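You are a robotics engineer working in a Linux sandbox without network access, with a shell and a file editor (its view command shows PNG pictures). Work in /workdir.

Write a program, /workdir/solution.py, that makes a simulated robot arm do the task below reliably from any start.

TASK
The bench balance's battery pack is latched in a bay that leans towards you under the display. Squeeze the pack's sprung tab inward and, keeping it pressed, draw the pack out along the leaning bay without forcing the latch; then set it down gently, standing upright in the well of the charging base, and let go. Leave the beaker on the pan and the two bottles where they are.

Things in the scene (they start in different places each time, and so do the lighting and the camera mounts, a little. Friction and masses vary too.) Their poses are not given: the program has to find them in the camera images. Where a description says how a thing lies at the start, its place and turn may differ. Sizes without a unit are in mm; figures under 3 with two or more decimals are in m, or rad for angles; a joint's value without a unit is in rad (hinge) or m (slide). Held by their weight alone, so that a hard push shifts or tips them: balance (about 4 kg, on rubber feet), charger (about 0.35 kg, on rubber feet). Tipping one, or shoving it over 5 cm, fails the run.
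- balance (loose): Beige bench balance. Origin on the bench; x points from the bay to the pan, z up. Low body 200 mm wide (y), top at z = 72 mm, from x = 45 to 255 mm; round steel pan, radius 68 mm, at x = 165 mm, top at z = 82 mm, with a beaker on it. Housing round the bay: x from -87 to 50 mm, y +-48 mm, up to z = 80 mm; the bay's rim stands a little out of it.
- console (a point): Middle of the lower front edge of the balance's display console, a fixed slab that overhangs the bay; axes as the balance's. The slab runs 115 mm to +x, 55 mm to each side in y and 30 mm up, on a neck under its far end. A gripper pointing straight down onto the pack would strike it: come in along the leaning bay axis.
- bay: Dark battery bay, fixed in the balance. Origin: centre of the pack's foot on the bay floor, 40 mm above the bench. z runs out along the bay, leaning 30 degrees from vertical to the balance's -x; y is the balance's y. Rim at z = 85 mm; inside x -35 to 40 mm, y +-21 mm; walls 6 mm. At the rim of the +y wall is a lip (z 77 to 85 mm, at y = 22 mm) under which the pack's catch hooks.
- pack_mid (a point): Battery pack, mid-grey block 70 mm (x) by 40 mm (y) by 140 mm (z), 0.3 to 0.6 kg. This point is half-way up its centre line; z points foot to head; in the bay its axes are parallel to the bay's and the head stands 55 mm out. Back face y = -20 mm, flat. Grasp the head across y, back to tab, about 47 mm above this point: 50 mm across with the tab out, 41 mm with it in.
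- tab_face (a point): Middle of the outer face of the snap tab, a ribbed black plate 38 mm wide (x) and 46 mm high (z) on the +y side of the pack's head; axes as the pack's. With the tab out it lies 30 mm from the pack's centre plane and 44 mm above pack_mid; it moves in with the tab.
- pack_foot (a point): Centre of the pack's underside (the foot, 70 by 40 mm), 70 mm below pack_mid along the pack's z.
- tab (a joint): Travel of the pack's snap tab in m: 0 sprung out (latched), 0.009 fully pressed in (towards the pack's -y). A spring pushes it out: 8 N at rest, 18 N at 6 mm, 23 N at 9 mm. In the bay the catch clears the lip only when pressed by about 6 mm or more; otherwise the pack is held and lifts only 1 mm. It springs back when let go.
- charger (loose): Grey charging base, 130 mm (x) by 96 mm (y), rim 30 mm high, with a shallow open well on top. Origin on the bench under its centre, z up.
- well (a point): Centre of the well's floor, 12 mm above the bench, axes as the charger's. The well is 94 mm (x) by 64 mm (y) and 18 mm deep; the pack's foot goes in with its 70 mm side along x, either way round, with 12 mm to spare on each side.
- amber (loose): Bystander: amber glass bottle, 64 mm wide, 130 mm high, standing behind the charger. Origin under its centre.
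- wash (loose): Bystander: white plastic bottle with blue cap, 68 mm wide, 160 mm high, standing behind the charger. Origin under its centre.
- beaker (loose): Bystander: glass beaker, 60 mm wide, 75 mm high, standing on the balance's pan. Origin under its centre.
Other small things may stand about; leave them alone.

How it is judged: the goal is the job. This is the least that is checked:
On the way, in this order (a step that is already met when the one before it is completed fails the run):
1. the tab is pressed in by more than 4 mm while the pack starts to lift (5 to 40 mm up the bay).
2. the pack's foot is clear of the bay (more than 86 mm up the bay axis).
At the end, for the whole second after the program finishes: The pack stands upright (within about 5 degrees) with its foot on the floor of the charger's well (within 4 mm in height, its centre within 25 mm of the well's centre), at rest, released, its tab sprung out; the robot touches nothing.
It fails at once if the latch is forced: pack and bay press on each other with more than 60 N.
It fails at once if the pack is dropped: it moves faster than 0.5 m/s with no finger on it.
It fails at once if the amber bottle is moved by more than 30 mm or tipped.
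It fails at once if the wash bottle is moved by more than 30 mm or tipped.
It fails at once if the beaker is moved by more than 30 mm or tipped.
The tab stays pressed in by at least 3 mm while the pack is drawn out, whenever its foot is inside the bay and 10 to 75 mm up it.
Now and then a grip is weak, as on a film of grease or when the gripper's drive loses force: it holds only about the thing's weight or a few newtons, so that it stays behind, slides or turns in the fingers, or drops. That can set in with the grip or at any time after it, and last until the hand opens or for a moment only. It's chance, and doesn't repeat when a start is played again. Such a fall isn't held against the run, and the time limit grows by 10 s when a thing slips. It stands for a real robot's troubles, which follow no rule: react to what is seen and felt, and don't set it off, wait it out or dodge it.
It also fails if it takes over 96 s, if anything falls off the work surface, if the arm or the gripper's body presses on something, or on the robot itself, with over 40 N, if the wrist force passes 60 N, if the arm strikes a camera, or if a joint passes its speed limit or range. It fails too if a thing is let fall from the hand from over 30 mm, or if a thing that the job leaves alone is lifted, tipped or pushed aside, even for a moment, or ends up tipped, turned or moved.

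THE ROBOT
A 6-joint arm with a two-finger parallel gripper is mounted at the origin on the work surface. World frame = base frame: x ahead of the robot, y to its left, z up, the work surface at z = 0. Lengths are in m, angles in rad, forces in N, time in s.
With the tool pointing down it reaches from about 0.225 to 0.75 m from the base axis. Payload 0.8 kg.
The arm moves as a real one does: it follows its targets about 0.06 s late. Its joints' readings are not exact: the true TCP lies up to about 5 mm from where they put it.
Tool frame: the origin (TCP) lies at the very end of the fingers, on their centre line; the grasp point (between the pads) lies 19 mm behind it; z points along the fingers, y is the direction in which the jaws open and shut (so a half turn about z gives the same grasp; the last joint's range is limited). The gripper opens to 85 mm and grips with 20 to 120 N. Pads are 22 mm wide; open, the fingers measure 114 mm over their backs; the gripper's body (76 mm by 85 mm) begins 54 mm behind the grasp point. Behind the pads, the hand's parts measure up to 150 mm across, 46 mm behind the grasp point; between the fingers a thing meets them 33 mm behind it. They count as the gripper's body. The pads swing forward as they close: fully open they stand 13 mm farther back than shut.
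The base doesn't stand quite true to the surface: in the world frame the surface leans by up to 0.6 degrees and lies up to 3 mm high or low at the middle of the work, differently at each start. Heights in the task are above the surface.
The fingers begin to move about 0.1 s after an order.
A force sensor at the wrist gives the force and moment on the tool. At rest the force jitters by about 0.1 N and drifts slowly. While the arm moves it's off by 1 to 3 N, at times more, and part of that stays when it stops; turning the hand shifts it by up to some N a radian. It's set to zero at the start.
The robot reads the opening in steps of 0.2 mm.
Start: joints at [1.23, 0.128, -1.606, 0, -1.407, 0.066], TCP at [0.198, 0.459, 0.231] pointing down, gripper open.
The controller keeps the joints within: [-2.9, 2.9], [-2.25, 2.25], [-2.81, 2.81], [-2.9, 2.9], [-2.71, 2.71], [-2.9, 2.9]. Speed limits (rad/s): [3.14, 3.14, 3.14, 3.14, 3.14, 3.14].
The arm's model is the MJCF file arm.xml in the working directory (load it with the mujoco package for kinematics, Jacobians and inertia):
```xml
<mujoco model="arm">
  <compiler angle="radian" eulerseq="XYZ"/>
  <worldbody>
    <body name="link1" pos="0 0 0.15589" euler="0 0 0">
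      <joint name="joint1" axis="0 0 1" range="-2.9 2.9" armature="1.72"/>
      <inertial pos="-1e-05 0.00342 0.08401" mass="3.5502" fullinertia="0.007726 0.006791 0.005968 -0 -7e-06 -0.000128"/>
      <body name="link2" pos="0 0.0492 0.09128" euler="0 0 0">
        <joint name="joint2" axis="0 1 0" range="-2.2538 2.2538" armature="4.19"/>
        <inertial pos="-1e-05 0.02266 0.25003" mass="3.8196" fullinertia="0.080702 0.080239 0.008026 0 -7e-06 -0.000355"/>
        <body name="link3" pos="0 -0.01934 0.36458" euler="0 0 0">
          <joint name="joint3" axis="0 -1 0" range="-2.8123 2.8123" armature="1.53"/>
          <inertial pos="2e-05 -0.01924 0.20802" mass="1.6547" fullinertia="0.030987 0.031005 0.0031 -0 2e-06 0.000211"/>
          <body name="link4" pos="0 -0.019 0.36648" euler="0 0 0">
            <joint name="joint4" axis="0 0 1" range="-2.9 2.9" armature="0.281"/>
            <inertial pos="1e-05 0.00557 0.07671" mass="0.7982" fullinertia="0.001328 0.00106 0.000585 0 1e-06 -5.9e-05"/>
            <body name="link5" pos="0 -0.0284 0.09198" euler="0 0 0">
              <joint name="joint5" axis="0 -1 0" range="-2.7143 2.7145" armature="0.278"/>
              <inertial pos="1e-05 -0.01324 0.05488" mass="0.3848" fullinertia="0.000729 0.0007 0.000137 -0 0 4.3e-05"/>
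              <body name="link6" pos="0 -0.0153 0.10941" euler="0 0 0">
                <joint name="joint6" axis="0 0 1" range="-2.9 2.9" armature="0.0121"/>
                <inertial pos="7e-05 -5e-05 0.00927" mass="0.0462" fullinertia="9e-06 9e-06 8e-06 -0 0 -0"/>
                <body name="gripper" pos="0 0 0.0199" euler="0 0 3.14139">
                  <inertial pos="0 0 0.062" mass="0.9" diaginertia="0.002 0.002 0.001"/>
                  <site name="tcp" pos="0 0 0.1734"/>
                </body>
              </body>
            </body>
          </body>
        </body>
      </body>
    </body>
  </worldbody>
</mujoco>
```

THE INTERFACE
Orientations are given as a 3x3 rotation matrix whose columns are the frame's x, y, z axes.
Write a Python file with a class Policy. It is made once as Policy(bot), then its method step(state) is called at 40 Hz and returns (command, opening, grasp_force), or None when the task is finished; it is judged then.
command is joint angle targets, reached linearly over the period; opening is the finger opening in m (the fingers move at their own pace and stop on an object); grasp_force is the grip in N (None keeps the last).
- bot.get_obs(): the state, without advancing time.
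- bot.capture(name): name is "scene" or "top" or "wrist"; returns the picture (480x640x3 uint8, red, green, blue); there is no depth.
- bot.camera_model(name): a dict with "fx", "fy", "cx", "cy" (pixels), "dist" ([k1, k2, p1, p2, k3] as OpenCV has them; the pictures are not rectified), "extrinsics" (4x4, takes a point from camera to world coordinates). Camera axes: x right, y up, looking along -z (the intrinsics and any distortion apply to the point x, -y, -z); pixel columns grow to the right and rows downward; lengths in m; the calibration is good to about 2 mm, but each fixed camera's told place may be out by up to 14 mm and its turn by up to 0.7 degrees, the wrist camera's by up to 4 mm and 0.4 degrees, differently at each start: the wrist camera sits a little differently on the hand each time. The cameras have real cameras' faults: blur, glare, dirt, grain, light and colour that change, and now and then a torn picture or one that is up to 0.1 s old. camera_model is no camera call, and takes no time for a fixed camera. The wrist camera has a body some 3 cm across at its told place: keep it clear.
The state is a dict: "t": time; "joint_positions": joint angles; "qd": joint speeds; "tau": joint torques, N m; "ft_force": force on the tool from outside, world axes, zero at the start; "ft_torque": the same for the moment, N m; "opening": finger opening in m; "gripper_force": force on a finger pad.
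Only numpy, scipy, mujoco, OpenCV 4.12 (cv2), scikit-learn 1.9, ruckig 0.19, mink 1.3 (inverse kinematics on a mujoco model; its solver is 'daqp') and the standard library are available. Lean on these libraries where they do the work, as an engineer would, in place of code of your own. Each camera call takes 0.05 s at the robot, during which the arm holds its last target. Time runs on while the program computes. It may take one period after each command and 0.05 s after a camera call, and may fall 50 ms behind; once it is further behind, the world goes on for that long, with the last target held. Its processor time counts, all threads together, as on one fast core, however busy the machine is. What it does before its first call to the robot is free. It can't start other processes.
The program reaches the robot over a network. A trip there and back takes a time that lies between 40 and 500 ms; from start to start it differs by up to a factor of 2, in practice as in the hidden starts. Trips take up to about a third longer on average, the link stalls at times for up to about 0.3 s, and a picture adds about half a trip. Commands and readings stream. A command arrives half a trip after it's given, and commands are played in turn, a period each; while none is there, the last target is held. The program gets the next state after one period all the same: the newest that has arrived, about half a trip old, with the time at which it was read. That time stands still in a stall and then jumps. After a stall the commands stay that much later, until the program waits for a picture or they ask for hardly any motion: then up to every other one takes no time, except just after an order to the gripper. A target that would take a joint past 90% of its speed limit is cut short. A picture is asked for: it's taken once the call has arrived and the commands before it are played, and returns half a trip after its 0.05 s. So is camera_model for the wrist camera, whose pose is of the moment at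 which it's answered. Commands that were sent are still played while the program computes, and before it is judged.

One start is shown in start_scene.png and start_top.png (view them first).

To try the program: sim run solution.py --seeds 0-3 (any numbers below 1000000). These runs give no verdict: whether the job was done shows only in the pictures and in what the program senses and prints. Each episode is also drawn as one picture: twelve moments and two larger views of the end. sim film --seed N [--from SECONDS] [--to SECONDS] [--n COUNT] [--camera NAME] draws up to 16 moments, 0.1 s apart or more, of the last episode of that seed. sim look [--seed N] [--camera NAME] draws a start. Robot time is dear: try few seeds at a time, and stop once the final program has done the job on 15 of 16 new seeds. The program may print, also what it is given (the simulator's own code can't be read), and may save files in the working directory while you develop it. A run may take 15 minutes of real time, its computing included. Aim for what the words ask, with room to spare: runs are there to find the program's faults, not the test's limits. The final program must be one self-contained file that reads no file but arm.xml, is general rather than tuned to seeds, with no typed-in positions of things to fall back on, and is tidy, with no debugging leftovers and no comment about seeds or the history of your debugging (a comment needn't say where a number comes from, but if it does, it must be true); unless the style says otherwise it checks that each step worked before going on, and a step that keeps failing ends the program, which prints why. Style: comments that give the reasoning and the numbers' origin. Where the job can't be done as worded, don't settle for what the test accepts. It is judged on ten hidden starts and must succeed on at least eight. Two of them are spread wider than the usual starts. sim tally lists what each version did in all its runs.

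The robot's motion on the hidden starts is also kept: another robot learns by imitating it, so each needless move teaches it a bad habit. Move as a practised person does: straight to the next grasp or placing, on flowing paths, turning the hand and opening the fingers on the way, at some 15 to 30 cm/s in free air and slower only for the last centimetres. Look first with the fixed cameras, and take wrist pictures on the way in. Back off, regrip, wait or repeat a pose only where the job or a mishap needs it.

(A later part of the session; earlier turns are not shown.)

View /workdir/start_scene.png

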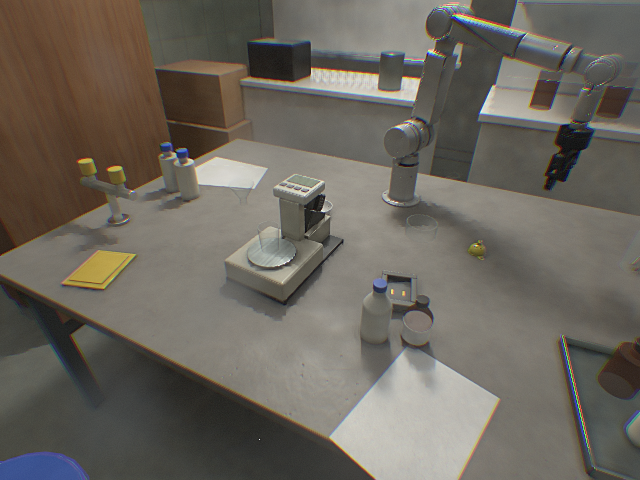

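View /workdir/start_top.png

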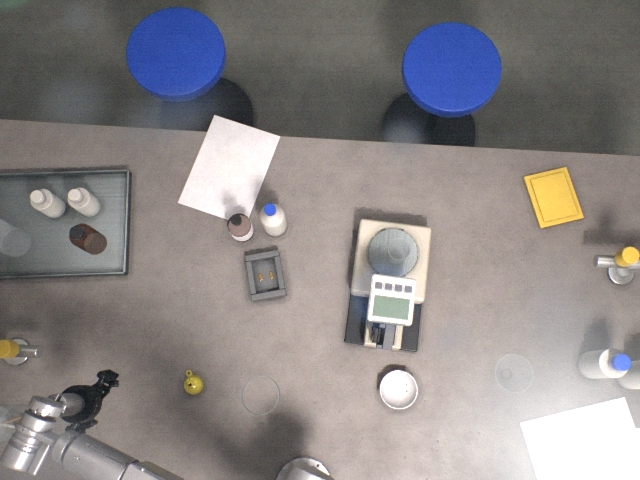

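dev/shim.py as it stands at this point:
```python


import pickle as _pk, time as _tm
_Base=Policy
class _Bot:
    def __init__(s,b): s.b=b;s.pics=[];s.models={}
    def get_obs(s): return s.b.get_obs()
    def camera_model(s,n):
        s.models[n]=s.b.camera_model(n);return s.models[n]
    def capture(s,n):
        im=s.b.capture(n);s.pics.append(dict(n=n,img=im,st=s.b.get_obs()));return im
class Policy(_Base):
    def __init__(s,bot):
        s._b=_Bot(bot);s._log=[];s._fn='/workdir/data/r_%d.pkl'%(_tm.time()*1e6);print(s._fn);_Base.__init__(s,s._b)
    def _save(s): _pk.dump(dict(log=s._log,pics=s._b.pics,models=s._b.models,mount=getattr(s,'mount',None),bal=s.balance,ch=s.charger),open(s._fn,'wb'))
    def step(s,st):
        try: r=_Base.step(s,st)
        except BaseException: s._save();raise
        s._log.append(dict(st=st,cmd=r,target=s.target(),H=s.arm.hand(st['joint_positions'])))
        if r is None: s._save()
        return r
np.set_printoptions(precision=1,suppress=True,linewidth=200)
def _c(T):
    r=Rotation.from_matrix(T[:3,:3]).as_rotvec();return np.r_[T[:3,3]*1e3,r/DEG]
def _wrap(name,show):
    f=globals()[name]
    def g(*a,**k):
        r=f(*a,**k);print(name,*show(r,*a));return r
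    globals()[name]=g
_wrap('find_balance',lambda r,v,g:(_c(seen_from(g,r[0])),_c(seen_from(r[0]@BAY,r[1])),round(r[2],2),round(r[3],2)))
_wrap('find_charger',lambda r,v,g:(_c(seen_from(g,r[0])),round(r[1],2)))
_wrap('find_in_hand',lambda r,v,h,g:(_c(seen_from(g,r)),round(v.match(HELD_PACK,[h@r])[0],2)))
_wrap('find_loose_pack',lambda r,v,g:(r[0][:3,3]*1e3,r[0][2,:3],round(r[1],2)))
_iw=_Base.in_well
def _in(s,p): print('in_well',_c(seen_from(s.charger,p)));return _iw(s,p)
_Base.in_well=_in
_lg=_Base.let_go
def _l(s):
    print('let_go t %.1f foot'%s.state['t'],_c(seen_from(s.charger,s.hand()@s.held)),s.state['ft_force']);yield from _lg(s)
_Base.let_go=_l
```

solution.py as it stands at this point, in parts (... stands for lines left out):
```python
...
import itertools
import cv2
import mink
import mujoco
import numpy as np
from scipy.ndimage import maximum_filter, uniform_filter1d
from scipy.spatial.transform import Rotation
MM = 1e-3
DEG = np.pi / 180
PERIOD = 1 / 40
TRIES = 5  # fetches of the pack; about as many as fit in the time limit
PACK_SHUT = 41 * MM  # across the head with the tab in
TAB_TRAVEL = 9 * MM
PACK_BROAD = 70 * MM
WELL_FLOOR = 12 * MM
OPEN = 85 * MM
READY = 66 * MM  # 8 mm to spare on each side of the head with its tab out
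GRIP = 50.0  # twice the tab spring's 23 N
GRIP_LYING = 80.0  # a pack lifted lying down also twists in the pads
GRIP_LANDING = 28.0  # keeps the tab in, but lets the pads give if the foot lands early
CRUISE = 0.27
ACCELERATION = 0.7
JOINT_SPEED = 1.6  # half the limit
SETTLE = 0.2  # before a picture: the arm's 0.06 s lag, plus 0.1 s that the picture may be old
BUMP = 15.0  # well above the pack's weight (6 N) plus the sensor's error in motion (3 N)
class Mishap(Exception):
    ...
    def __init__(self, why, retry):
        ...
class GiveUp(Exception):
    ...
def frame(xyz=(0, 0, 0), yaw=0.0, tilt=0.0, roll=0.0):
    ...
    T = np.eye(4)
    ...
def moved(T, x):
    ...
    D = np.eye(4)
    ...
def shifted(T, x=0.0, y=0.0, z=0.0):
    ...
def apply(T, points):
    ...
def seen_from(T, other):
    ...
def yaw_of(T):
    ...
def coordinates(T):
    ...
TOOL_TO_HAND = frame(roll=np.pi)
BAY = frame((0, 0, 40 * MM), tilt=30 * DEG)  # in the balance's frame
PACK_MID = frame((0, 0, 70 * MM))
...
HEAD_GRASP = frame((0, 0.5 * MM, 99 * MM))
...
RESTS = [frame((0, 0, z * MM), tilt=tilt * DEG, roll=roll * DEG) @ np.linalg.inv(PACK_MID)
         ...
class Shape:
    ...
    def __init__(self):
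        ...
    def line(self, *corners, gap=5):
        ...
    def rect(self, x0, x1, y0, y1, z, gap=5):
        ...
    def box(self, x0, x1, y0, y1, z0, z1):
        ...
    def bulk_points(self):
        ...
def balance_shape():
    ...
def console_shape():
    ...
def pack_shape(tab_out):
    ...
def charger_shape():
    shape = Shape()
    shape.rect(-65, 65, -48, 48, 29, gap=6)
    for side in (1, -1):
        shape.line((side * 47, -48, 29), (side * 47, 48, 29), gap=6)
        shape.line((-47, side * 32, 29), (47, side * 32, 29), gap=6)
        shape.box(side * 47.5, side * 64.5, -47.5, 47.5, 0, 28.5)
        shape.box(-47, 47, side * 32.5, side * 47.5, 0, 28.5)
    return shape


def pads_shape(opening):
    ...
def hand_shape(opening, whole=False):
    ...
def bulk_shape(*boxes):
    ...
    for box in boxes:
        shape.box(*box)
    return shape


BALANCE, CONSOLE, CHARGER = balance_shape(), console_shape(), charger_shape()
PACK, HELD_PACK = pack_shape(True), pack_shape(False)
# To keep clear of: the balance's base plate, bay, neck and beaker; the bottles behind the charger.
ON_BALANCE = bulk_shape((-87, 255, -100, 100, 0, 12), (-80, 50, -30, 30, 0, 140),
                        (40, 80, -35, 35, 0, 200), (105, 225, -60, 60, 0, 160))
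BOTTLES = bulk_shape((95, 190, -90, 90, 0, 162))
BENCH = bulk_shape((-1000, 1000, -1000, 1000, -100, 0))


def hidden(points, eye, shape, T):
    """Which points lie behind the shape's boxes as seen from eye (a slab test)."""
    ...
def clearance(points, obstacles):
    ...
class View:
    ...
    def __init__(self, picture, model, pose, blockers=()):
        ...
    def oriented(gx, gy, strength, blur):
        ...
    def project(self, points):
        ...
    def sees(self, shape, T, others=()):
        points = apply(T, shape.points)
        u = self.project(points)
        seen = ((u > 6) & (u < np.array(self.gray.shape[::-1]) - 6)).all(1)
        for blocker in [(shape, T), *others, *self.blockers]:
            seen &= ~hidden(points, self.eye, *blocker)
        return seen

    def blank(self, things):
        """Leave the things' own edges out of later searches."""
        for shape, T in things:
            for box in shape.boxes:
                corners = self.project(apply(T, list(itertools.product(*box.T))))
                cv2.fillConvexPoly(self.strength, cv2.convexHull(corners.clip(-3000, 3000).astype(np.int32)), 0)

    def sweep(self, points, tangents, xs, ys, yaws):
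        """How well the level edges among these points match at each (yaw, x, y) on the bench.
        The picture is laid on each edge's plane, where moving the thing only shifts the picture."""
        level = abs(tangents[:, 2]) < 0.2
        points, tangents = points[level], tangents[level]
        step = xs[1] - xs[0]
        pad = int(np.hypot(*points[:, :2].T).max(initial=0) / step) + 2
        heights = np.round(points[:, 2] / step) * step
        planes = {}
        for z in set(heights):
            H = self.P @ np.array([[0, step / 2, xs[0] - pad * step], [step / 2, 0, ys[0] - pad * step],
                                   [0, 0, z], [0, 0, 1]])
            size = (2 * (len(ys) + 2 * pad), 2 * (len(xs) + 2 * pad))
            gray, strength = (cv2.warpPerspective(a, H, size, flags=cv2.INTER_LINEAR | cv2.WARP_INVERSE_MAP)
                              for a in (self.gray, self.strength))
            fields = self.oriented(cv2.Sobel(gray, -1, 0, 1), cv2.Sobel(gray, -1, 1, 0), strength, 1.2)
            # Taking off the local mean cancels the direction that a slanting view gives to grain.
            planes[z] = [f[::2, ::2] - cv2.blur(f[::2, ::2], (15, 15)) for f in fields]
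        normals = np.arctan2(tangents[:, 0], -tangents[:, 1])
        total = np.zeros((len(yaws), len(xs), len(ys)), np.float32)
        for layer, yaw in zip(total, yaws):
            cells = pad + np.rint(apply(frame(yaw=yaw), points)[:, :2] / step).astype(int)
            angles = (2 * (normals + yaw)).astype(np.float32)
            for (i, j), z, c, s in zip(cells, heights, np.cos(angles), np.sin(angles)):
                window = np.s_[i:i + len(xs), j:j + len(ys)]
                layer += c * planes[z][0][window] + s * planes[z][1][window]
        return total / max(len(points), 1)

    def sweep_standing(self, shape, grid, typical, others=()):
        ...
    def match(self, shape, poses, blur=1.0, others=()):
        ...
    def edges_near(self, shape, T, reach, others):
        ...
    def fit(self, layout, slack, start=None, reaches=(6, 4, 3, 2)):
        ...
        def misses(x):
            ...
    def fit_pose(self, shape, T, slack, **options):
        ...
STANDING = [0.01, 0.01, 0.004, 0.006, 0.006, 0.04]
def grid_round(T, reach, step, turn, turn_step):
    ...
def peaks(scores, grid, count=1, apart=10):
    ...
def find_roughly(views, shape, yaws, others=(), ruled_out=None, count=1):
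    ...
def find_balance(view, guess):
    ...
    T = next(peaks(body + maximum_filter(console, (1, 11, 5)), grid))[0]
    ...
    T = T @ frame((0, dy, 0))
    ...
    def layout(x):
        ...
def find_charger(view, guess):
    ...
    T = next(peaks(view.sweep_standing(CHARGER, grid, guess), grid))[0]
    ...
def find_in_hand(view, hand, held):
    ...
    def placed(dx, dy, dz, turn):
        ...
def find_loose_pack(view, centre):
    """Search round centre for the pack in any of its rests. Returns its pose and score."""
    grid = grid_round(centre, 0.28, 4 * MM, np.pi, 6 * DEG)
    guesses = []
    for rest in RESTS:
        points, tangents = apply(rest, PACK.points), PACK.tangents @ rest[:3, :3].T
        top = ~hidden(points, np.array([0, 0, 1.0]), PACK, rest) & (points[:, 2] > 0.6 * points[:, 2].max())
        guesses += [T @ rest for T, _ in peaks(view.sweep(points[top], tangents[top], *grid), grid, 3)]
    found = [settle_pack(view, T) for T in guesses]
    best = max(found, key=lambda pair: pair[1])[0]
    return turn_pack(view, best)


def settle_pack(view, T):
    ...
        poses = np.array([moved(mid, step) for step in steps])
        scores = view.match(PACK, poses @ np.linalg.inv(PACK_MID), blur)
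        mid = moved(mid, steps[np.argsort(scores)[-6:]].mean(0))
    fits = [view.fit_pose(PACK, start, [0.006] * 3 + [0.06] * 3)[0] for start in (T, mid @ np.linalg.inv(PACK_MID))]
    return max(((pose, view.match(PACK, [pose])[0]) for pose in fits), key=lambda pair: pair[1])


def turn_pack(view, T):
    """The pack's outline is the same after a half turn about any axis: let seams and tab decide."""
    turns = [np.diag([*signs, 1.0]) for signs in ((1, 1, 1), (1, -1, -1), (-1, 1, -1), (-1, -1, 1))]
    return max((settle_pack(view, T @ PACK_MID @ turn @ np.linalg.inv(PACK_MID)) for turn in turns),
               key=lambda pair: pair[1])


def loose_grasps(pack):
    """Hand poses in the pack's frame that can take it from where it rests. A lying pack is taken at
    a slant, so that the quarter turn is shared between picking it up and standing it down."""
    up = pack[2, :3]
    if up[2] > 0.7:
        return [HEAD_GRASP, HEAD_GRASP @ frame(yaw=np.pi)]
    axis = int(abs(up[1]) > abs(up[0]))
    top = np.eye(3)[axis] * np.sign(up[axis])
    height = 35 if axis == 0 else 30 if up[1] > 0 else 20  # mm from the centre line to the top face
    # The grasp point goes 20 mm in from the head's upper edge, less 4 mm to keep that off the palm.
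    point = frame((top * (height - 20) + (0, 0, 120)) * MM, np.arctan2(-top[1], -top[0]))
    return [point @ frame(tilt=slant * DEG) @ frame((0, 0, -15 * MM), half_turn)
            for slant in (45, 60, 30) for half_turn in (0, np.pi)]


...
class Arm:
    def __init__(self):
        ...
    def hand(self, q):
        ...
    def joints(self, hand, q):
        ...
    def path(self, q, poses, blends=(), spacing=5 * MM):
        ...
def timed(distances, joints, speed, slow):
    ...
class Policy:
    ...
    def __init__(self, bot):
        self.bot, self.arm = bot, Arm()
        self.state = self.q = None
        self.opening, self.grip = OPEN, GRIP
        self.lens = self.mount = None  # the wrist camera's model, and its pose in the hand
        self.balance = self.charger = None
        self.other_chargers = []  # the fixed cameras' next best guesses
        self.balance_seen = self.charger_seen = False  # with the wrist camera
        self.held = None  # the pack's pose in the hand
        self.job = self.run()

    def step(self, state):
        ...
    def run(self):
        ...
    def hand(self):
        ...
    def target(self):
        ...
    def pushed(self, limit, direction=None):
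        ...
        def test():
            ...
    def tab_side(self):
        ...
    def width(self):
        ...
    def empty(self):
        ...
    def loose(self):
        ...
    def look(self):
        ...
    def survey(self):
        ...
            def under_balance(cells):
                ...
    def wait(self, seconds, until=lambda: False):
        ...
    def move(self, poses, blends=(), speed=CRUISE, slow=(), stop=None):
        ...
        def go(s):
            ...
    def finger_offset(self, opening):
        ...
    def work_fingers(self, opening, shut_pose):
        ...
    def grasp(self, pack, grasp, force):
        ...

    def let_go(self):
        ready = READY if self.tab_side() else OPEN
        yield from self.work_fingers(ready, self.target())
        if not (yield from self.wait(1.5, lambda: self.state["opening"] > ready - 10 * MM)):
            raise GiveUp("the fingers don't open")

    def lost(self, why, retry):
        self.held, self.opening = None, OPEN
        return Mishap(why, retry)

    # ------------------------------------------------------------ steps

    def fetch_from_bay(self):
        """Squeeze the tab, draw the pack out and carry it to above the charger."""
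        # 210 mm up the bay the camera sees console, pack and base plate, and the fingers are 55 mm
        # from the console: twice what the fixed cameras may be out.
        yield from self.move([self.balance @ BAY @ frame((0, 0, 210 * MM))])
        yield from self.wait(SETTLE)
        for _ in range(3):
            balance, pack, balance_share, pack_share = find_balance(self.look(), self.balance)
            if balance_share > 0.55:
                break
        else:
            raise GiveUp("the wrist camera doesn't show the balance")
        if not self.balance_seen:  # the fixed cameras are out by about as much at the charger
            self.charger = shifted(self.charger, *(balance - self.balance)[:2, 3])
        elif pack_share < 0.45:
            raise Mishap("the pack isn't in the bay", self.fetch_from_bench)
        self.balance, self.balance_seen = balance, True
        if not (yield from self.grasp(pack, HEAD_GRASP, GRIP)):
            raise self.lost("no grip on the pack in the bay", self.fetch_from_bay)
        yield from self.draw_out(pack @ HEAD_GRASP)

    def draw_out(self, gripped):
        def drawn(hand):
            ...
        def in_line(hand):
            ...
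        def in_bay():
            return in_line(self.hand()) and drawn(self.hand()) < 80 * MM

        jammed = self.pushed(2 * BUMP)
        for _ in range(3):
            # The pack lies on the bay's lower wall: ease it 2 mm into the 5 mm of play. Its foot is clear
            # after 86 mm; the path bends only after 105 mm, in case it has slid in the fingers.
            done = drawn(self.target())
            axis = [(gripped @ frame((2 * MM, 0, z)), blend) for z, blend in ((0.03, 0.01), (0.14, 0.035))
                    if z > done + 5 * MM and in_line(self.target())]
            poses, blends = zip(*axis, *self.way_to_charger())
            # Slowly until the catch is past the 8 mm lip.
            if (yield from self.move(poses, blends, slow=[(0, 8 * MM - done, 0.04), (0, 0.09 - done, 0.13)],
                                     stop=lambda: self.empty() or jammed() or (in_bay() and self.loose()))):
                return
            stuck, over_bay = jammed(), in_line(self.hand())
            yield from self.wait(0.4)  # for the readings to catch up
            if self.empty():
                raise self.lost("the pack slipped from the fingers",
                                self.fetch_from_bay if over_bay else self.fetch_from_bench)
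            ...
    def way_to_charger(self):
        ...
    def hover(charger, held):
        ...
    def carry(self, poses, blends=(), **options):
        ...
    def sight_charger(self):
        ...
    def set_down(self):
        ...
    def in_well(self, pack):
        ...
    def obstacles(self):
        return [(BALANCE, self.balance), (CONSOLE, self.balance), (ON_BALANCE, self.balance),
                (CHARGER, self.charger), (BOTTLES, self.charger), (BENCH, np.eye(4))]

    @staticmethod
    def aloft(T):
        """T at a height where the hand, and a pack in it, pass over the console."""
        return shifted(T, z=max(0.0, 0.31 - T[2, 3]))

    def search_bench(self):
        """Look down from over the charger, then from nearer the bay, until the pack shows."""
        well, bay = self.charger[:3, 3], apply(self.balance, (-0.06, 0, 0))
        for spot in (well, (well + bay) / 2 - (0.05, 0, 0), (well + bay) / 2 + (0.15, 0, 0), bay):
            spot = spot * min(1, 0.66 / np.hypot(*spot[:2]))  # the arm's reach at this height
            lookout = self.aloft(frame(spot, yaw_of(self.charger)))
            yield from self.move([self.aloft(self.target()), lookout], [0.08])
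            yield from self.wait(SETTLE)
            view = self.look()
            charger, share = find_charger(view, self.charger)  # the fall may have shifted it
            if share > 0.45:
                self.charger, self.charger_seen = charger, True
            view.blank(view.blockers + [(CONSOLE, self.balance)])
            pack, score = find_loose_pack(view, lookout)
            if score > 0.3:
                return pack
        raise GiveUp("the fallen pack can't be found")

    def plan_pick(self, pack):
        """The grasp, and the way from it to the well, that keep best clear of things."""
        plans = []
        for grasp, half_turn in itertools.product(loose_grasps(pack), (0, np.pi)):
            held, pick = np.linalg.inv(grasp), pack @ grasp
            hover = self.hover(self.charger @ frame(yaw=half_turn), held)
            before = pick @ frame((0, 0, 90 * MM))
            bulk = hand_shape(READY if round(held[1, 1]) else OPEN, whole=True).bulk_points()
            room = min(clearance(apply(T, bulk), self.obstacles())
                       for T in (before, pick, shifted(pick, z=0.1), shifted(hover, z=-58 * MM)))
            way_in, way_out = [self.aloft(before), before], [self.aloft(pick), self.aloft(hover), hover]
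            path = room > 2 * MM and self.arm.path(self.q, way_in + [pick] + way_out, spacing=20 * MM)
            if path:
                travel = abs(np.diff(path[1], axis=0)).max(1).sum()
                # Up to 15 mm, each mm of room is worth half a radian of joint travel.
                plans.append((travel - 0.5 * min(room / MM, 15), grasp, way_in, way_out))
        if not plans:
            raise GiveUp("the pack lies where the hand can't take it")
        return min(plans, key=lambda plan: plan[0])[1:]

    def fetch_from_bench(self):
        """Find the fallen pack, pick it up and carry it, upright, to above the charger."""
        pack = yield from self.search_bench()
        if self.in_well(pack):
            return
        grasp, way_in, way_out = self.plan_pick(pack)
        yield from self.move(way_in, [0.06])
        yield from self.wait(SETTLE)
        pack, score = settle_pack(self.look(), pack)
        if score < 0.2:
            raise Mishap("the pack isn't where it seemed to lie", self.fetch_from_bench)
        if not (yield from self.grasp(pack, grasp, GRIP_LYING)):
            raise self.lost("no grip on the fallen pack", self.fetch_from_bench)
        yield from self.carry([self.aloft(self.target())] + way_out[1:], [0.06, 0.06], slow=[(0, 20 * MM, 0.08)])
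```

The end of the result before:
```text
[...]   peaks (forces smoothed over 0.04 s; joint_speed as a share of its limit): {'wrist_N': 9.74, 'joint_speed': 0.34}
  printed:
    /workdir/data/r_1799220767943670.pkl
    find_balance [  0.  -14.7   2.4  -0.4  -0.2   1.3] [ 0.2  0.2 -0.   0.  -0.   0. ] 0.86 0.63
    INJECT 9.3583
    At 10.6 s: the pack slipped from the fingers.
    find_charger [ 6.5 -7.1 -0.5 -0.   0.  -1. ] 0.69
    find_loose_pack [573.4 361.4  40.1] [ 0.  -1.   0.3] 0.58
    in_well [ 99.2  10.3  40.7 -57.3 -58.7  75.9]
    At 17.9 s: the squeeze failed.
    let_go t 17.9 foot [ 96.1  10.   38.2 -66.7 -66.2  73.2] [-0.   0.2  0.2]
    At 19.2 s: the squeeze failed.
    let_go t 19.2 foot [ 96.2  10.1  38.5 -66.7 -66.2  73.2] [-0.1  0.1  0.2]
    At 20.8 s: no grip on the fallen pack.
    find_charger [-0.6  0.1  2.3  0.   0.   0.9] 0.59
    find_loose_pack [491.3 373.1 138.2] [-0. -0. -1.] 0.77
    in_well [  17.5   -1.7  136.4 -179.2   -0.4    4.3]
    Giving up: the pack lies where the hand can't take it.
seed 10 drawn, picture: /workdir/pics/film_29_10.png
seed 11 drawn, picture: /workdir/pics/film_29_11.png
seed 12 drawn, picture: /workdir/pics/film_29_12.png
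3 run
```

```bash
cd /workdir; python -c "
import cv2,numpy as np
cv2.imwrite('pics/a.png',np.vstack([cv2.imread(f'pics/p{s}.png')[800:] for s in (10,11,12)]))"
```

View /workdir/pics/a.png

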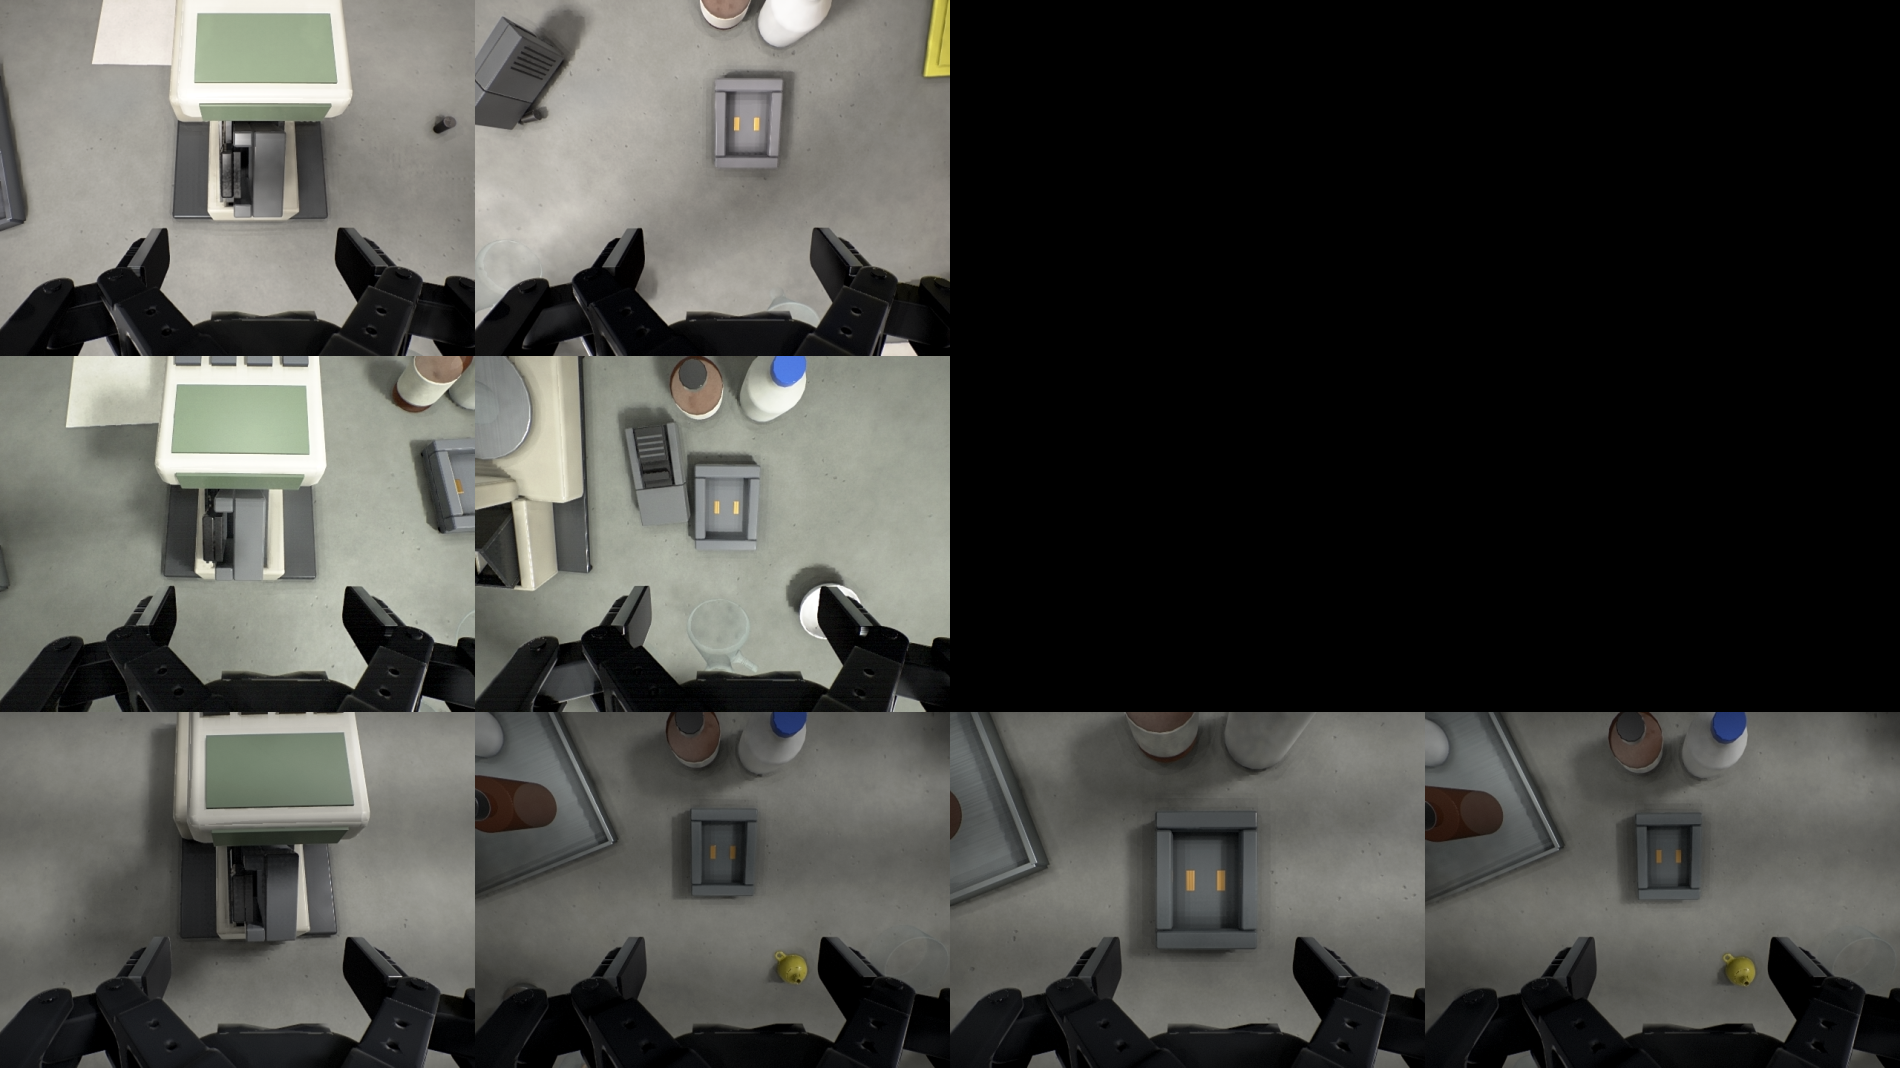

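```bash
cd /workdir; python - <<'E'
s=open('solution.py').read()
a=s.index("    def blank(self");b=s.index("    def sweep(self")
s=s[:a]+'''    def blank(self, things):
        """Leave the things out of later searches."""
        for shape, T in things:
            for box in shape.boxes:
                corners = self.project(apply(T, list(itertools.product(*box.T)))).clip(-3000, 3000)
                hull = cv2.convexHull(corners.astype(np.int32))
                cv2.fillConvexPoly(self.strength, hull, 0)
                cv2.polylines(self.strength, [hull], True, 0, 5)

    def blank_edges(self, things):
        """The same for things that something may lie on: only their own edges are left out."""
        for shape, T in things:
            for box in shape.boxes:
                corners = self.project(apply(T, list(itertools.product(*box.T)))).clip(-3000, 3000)
                edges = [corners[[i, i ^ bit]].astype(np.int32) for i in range(8) for bit in (1, 2, 4)]
                cv2.polylines(self.strength, edges, False, 0, 5)

'''+s[b:]
s=s.replace("""        shape.box(-47, 47, side * 32.5, side * 47.5, 0, 28.5)""","""        shape.box(-47, 47, side * 32.5, side * 47.5, 0, 28.5)
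    shape.box(-47, 47, -32, 32, 0, 12)""")
s=s.replace('''    found = [settle_pack(view, T) for T in guesses]
    best = max(found, key=lambda pair: pair[1])[0]
    return turn_pack(view, best)
''','''    found = sorted((settle_pack(view, T) for T in guesses), key=lambda pair: -pair[1])
    # The outline is the same after a half turn about any axis: let the seams and the tab decide.
    turns = [np.diag([*signs, 1.0]) for signs in ((1, -1, -1), (-1, 1, -1), (-1, -1, 1))]
    found += [settle_pack(view, T @ PACK_MID @ turn @ np.linalg.inv(PACK_MID)) for T, _ in found[:2] for turn in turns]
    corners = list(itertools.product(*PACK.boxes[0].T))

    def rests(T):
        """Head not down, and the lowest corner between the bench and the charger's rim."""
        return T[2, 2] > -0.5 and -10 * MM < apply(T, corners)[:, 2].min() < 38 * MM

    return max((pair for pair in found if rests(pair[0])), key=lambda pair: pair[1], default=(None, 0))
''')
a=s.index("def turn_pack");b=s.index("def loose_grasps");s=s[:a]+s[b:]
a=s.index("    def search_bench");b=s.index("    def plan_pick")
s=s[:a]+'''    def search_bench(self):
        """Look down from over where the pack was lost, then from round about, until both the pack
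        and the charger, which the fall may have shifted, have shown."""
        pack, charger_shown = None, False
        for spot in (shifted(self.lost_at, x=0.06), self.charger, shifted(self.lost_at, x=0.22),
                     shifted(self.lost_at, x=-0.08)):
            place = spot[:2, 3] * min(1, 0.66 / np.hypot(*spot[:2, 3]))  # the arm's reach at this height
            lookout = self.aloft(frame((*place, 0), yaw_of(self.charger)))
            yield from self.move([self.aloft(self.target()), lookout], [0.08])
            yield from self.wait(SETTLE)
            view = self.look()
            if view.sees(CHARGER, self.charger).mean() > 0.8:
                charger, share = find_charger(view, self.charger)
                if share > 0.4:
                    self.charger, self.charger_seen = charger, True
                charger_shown = self.charger_seen
            if pack is None:
                view.blank(view.blockers + [(CONSOLE, self.balance), (BALANCE, self.balance)])
                view.blank_edges([(CHARGER, self.charger), (BASE_PLATE, self.balance)])
                found, score = find_loose_pack(view, lookout)
                pack = found if score > 0.35 else None
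            if pack is not None and charger_shown:
                return pack
        raise GiveUp("the fallen pack and the charger can't both be found")

'''+s[b:]
s=s.replace('''# To keep clear of: the balance's base plate, bay, neck and beaker; the bottles behind the charger.
ON_BALANCE = bulk_shape((-87, 255, -100, 100, 0, 12), (-80, 50, -30, 30, 0, 140),
                        (40, 80, -35, 35, 0, 200), (105, 225, -60, 60, 0, 160))''','''BASE_PLATE = bulk_shape((-87, 255, -100, 100, 0, 12))
# More to keep clear of: the bay, the console's neck and the beaker; the bottles behind the charger.
ON_BALANCE = bulk_shape((-80, 50, -30, 30, 0, 140), (40, 80, -35, 35, 0, 200), (105, 225, -60, 60, 0, 160))''')
s=s.replace('''        return [(BALANCE, self.balance), (CONSOLE, self.balance), (ON_BALANCE, self.balance),
                (CHARGER, self.charger), (BOTTLES, self.charger), (BENCH, np.eye(4))]''','''        return ([(shape, self.balance) for shape in (BALANCE, CONSOLE, BASE_PLATE, ON_BALANCE)]
                + [(CHARGER, self.charger), (BOTTLES, self.charger), (BENCH, np.eye(4))])''')
s=s.replace('''    def lost(self, why, retry):
        self.held, self.opening = None, OPEN''','''    def lost(self, why, retry, where=None):
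        self.held, self.opening = None, OPEN
        self.lost_at = self.hand() if where is None else where''')
s=s.replace("        self.job = self.run()","        self.lost_at = None  # the hand's pose when the pack last went missing\n        self.job = self.run()")
s=s.replace("stuck, over_bay = jammed(), in_line(self.hand())","stuck, where = jammed(), self.hand()").replace("self.fetch_from_bay if over_bay else self.fetch_from_bench)","self.fetch_from_bay if in_line(where) else self.fetch_from_bench, where)")
s=s.replace('''raise Mishap("the pack isn't in the bay", self.fetch_from_bench)''','''raise self.lost("the pack isn't in the bay", self.fetch_from_bench)''')
s=s.replace('''raise Mishap("the pack isn't where it seemed to lie", self.fetch_from_bench)''','''raise self.lost("the pack isn't where it seemed to lie", self.fetch_from_bench)''')
open('solution.py','w').write(s)
E
sed -i "s/(r\[0\]\[:3,3\]\*1e3,r\[0\]\[2,:3\],round(r\[1\],2))/(r[0] is not None and (r[0][:3,3]*1e3,r[0][2,:3]*10),round(r[1],2))/" dev/shim.py
cat > dev/ev2.py <<'E'
import sys;sys.path.insert(0,'.')
from solution import *
import pickle,glob,time
np.set_printoptions(precision=2,suppress=True,linewidth=200)
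arm=Arm();ims=[]
for a in sys.argv[1:]:
    f,k=a.split(':');d=pickle.load(open(f'data/r_{f}.pkl','rb'));p=d['pics'][int(k)];H=arm.hand(p['st']['joint_positions'])
    mk=lambda p:View(p['img'],d['models']['wrist'],arm.hand(p['st']['joint_positions'])@d['mount'],[(hand_shape(p['st']['opening']),arm.hand(p['st']['joint_positions']))])
    v=mk(p)
    if 'bal' in d: bal,ch=d['bal'],d['ch']
    else:
        bal,ch=d['rough'];bal=find_balance(mk(d['pics'][3]),bal)[0];c,s=find_charger(v,ch);ch=c if s>.4 else ch
    t=time.process_time()
    v.blank(v.blockers+[(CONSOLE,bal),(BALANCE,bal)]);v.blank_edges([(CHARGER,ch),(BASE_PLATE,bal)])
    T,s=find_loose_pack(v,H);print(a,None if T is None else (T[:3,3],T[2,:3]),round(s,2),round(time.process_time()-t,2))
    im=cv2.cvtColor((v.gray**2).clip(0,255).astype(np.uint8),cv2.COLOR_GRAY2BGR);im[...,0]=np.maximum(im[...,0],(v.strength==0)*200)
    if T is not None:
      for u in v.project(apply(T,PACK.points[v.sees(PACK,T)])): cv2.circle(im,tuple(np.rint(u).astype(int)),1,(0,0,255),-1)
    ims.append(im)
while len(ims)%3: ims.append(ims[0]*0)
cv2.imwrite('pics/a.png',np.vstack([np.hstack(ims[i:i+3]) for i in range(0,len(ims),3)]))
E
python dev/ev2.py 1799220767855180:4 1799220767784305:4 1799220767943670:4 1799220767943670:6 1799220413816373:4 1799220413832727:4 1799220413893144:4 1799220711846142:5 1799220711922281:5
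```

View /workdir/pics/a.png

```text
1799220767855180:4 (array([ 0.66, -0.39, -0.  ]), array([-0.12, -0.09,  0.99])) 0.51 1.33
1799220767784305:4 (array([ 0.66, -0.05,  0.03]), array([0.99, 0.09, 0.09])) 0.53 1.31
1799220767943670:4 (array([0.53, 0.56, 0.03]), array([ 0.94, -0.35,  0.02])) 0.63 1.41
1799220767943670:6 (array([0.67, 0.56, 0.04]), array([-0.94, -0.35, -0.01])) 0.56 1.4
1799220413816373:4 (array([0.45, 0.01, 0.03]), array([-1.  , -0.06, -0.02])) 0.57 1.44
1799220413832727:4 (array([ 0.41, -0.01,  0.02]), array([ 0.14, -0.98,  0.17])) 0.41 1.54
1799220413893144:4 (array([0.48, 0.01, 0.03]), array([-1.  , -0.05,  0.05])) 0.52 1.43
1799220711846142:5 (array([ 0.47, -0.04,  0.01]), array([-0.05, -0.97,  0.22])) 0.34 1.48
1799220711922281:5 (array([0.54, 0.67, 0.05]), array([-0.01, -0.98, -0.2 ])) 0.31 1.5
```

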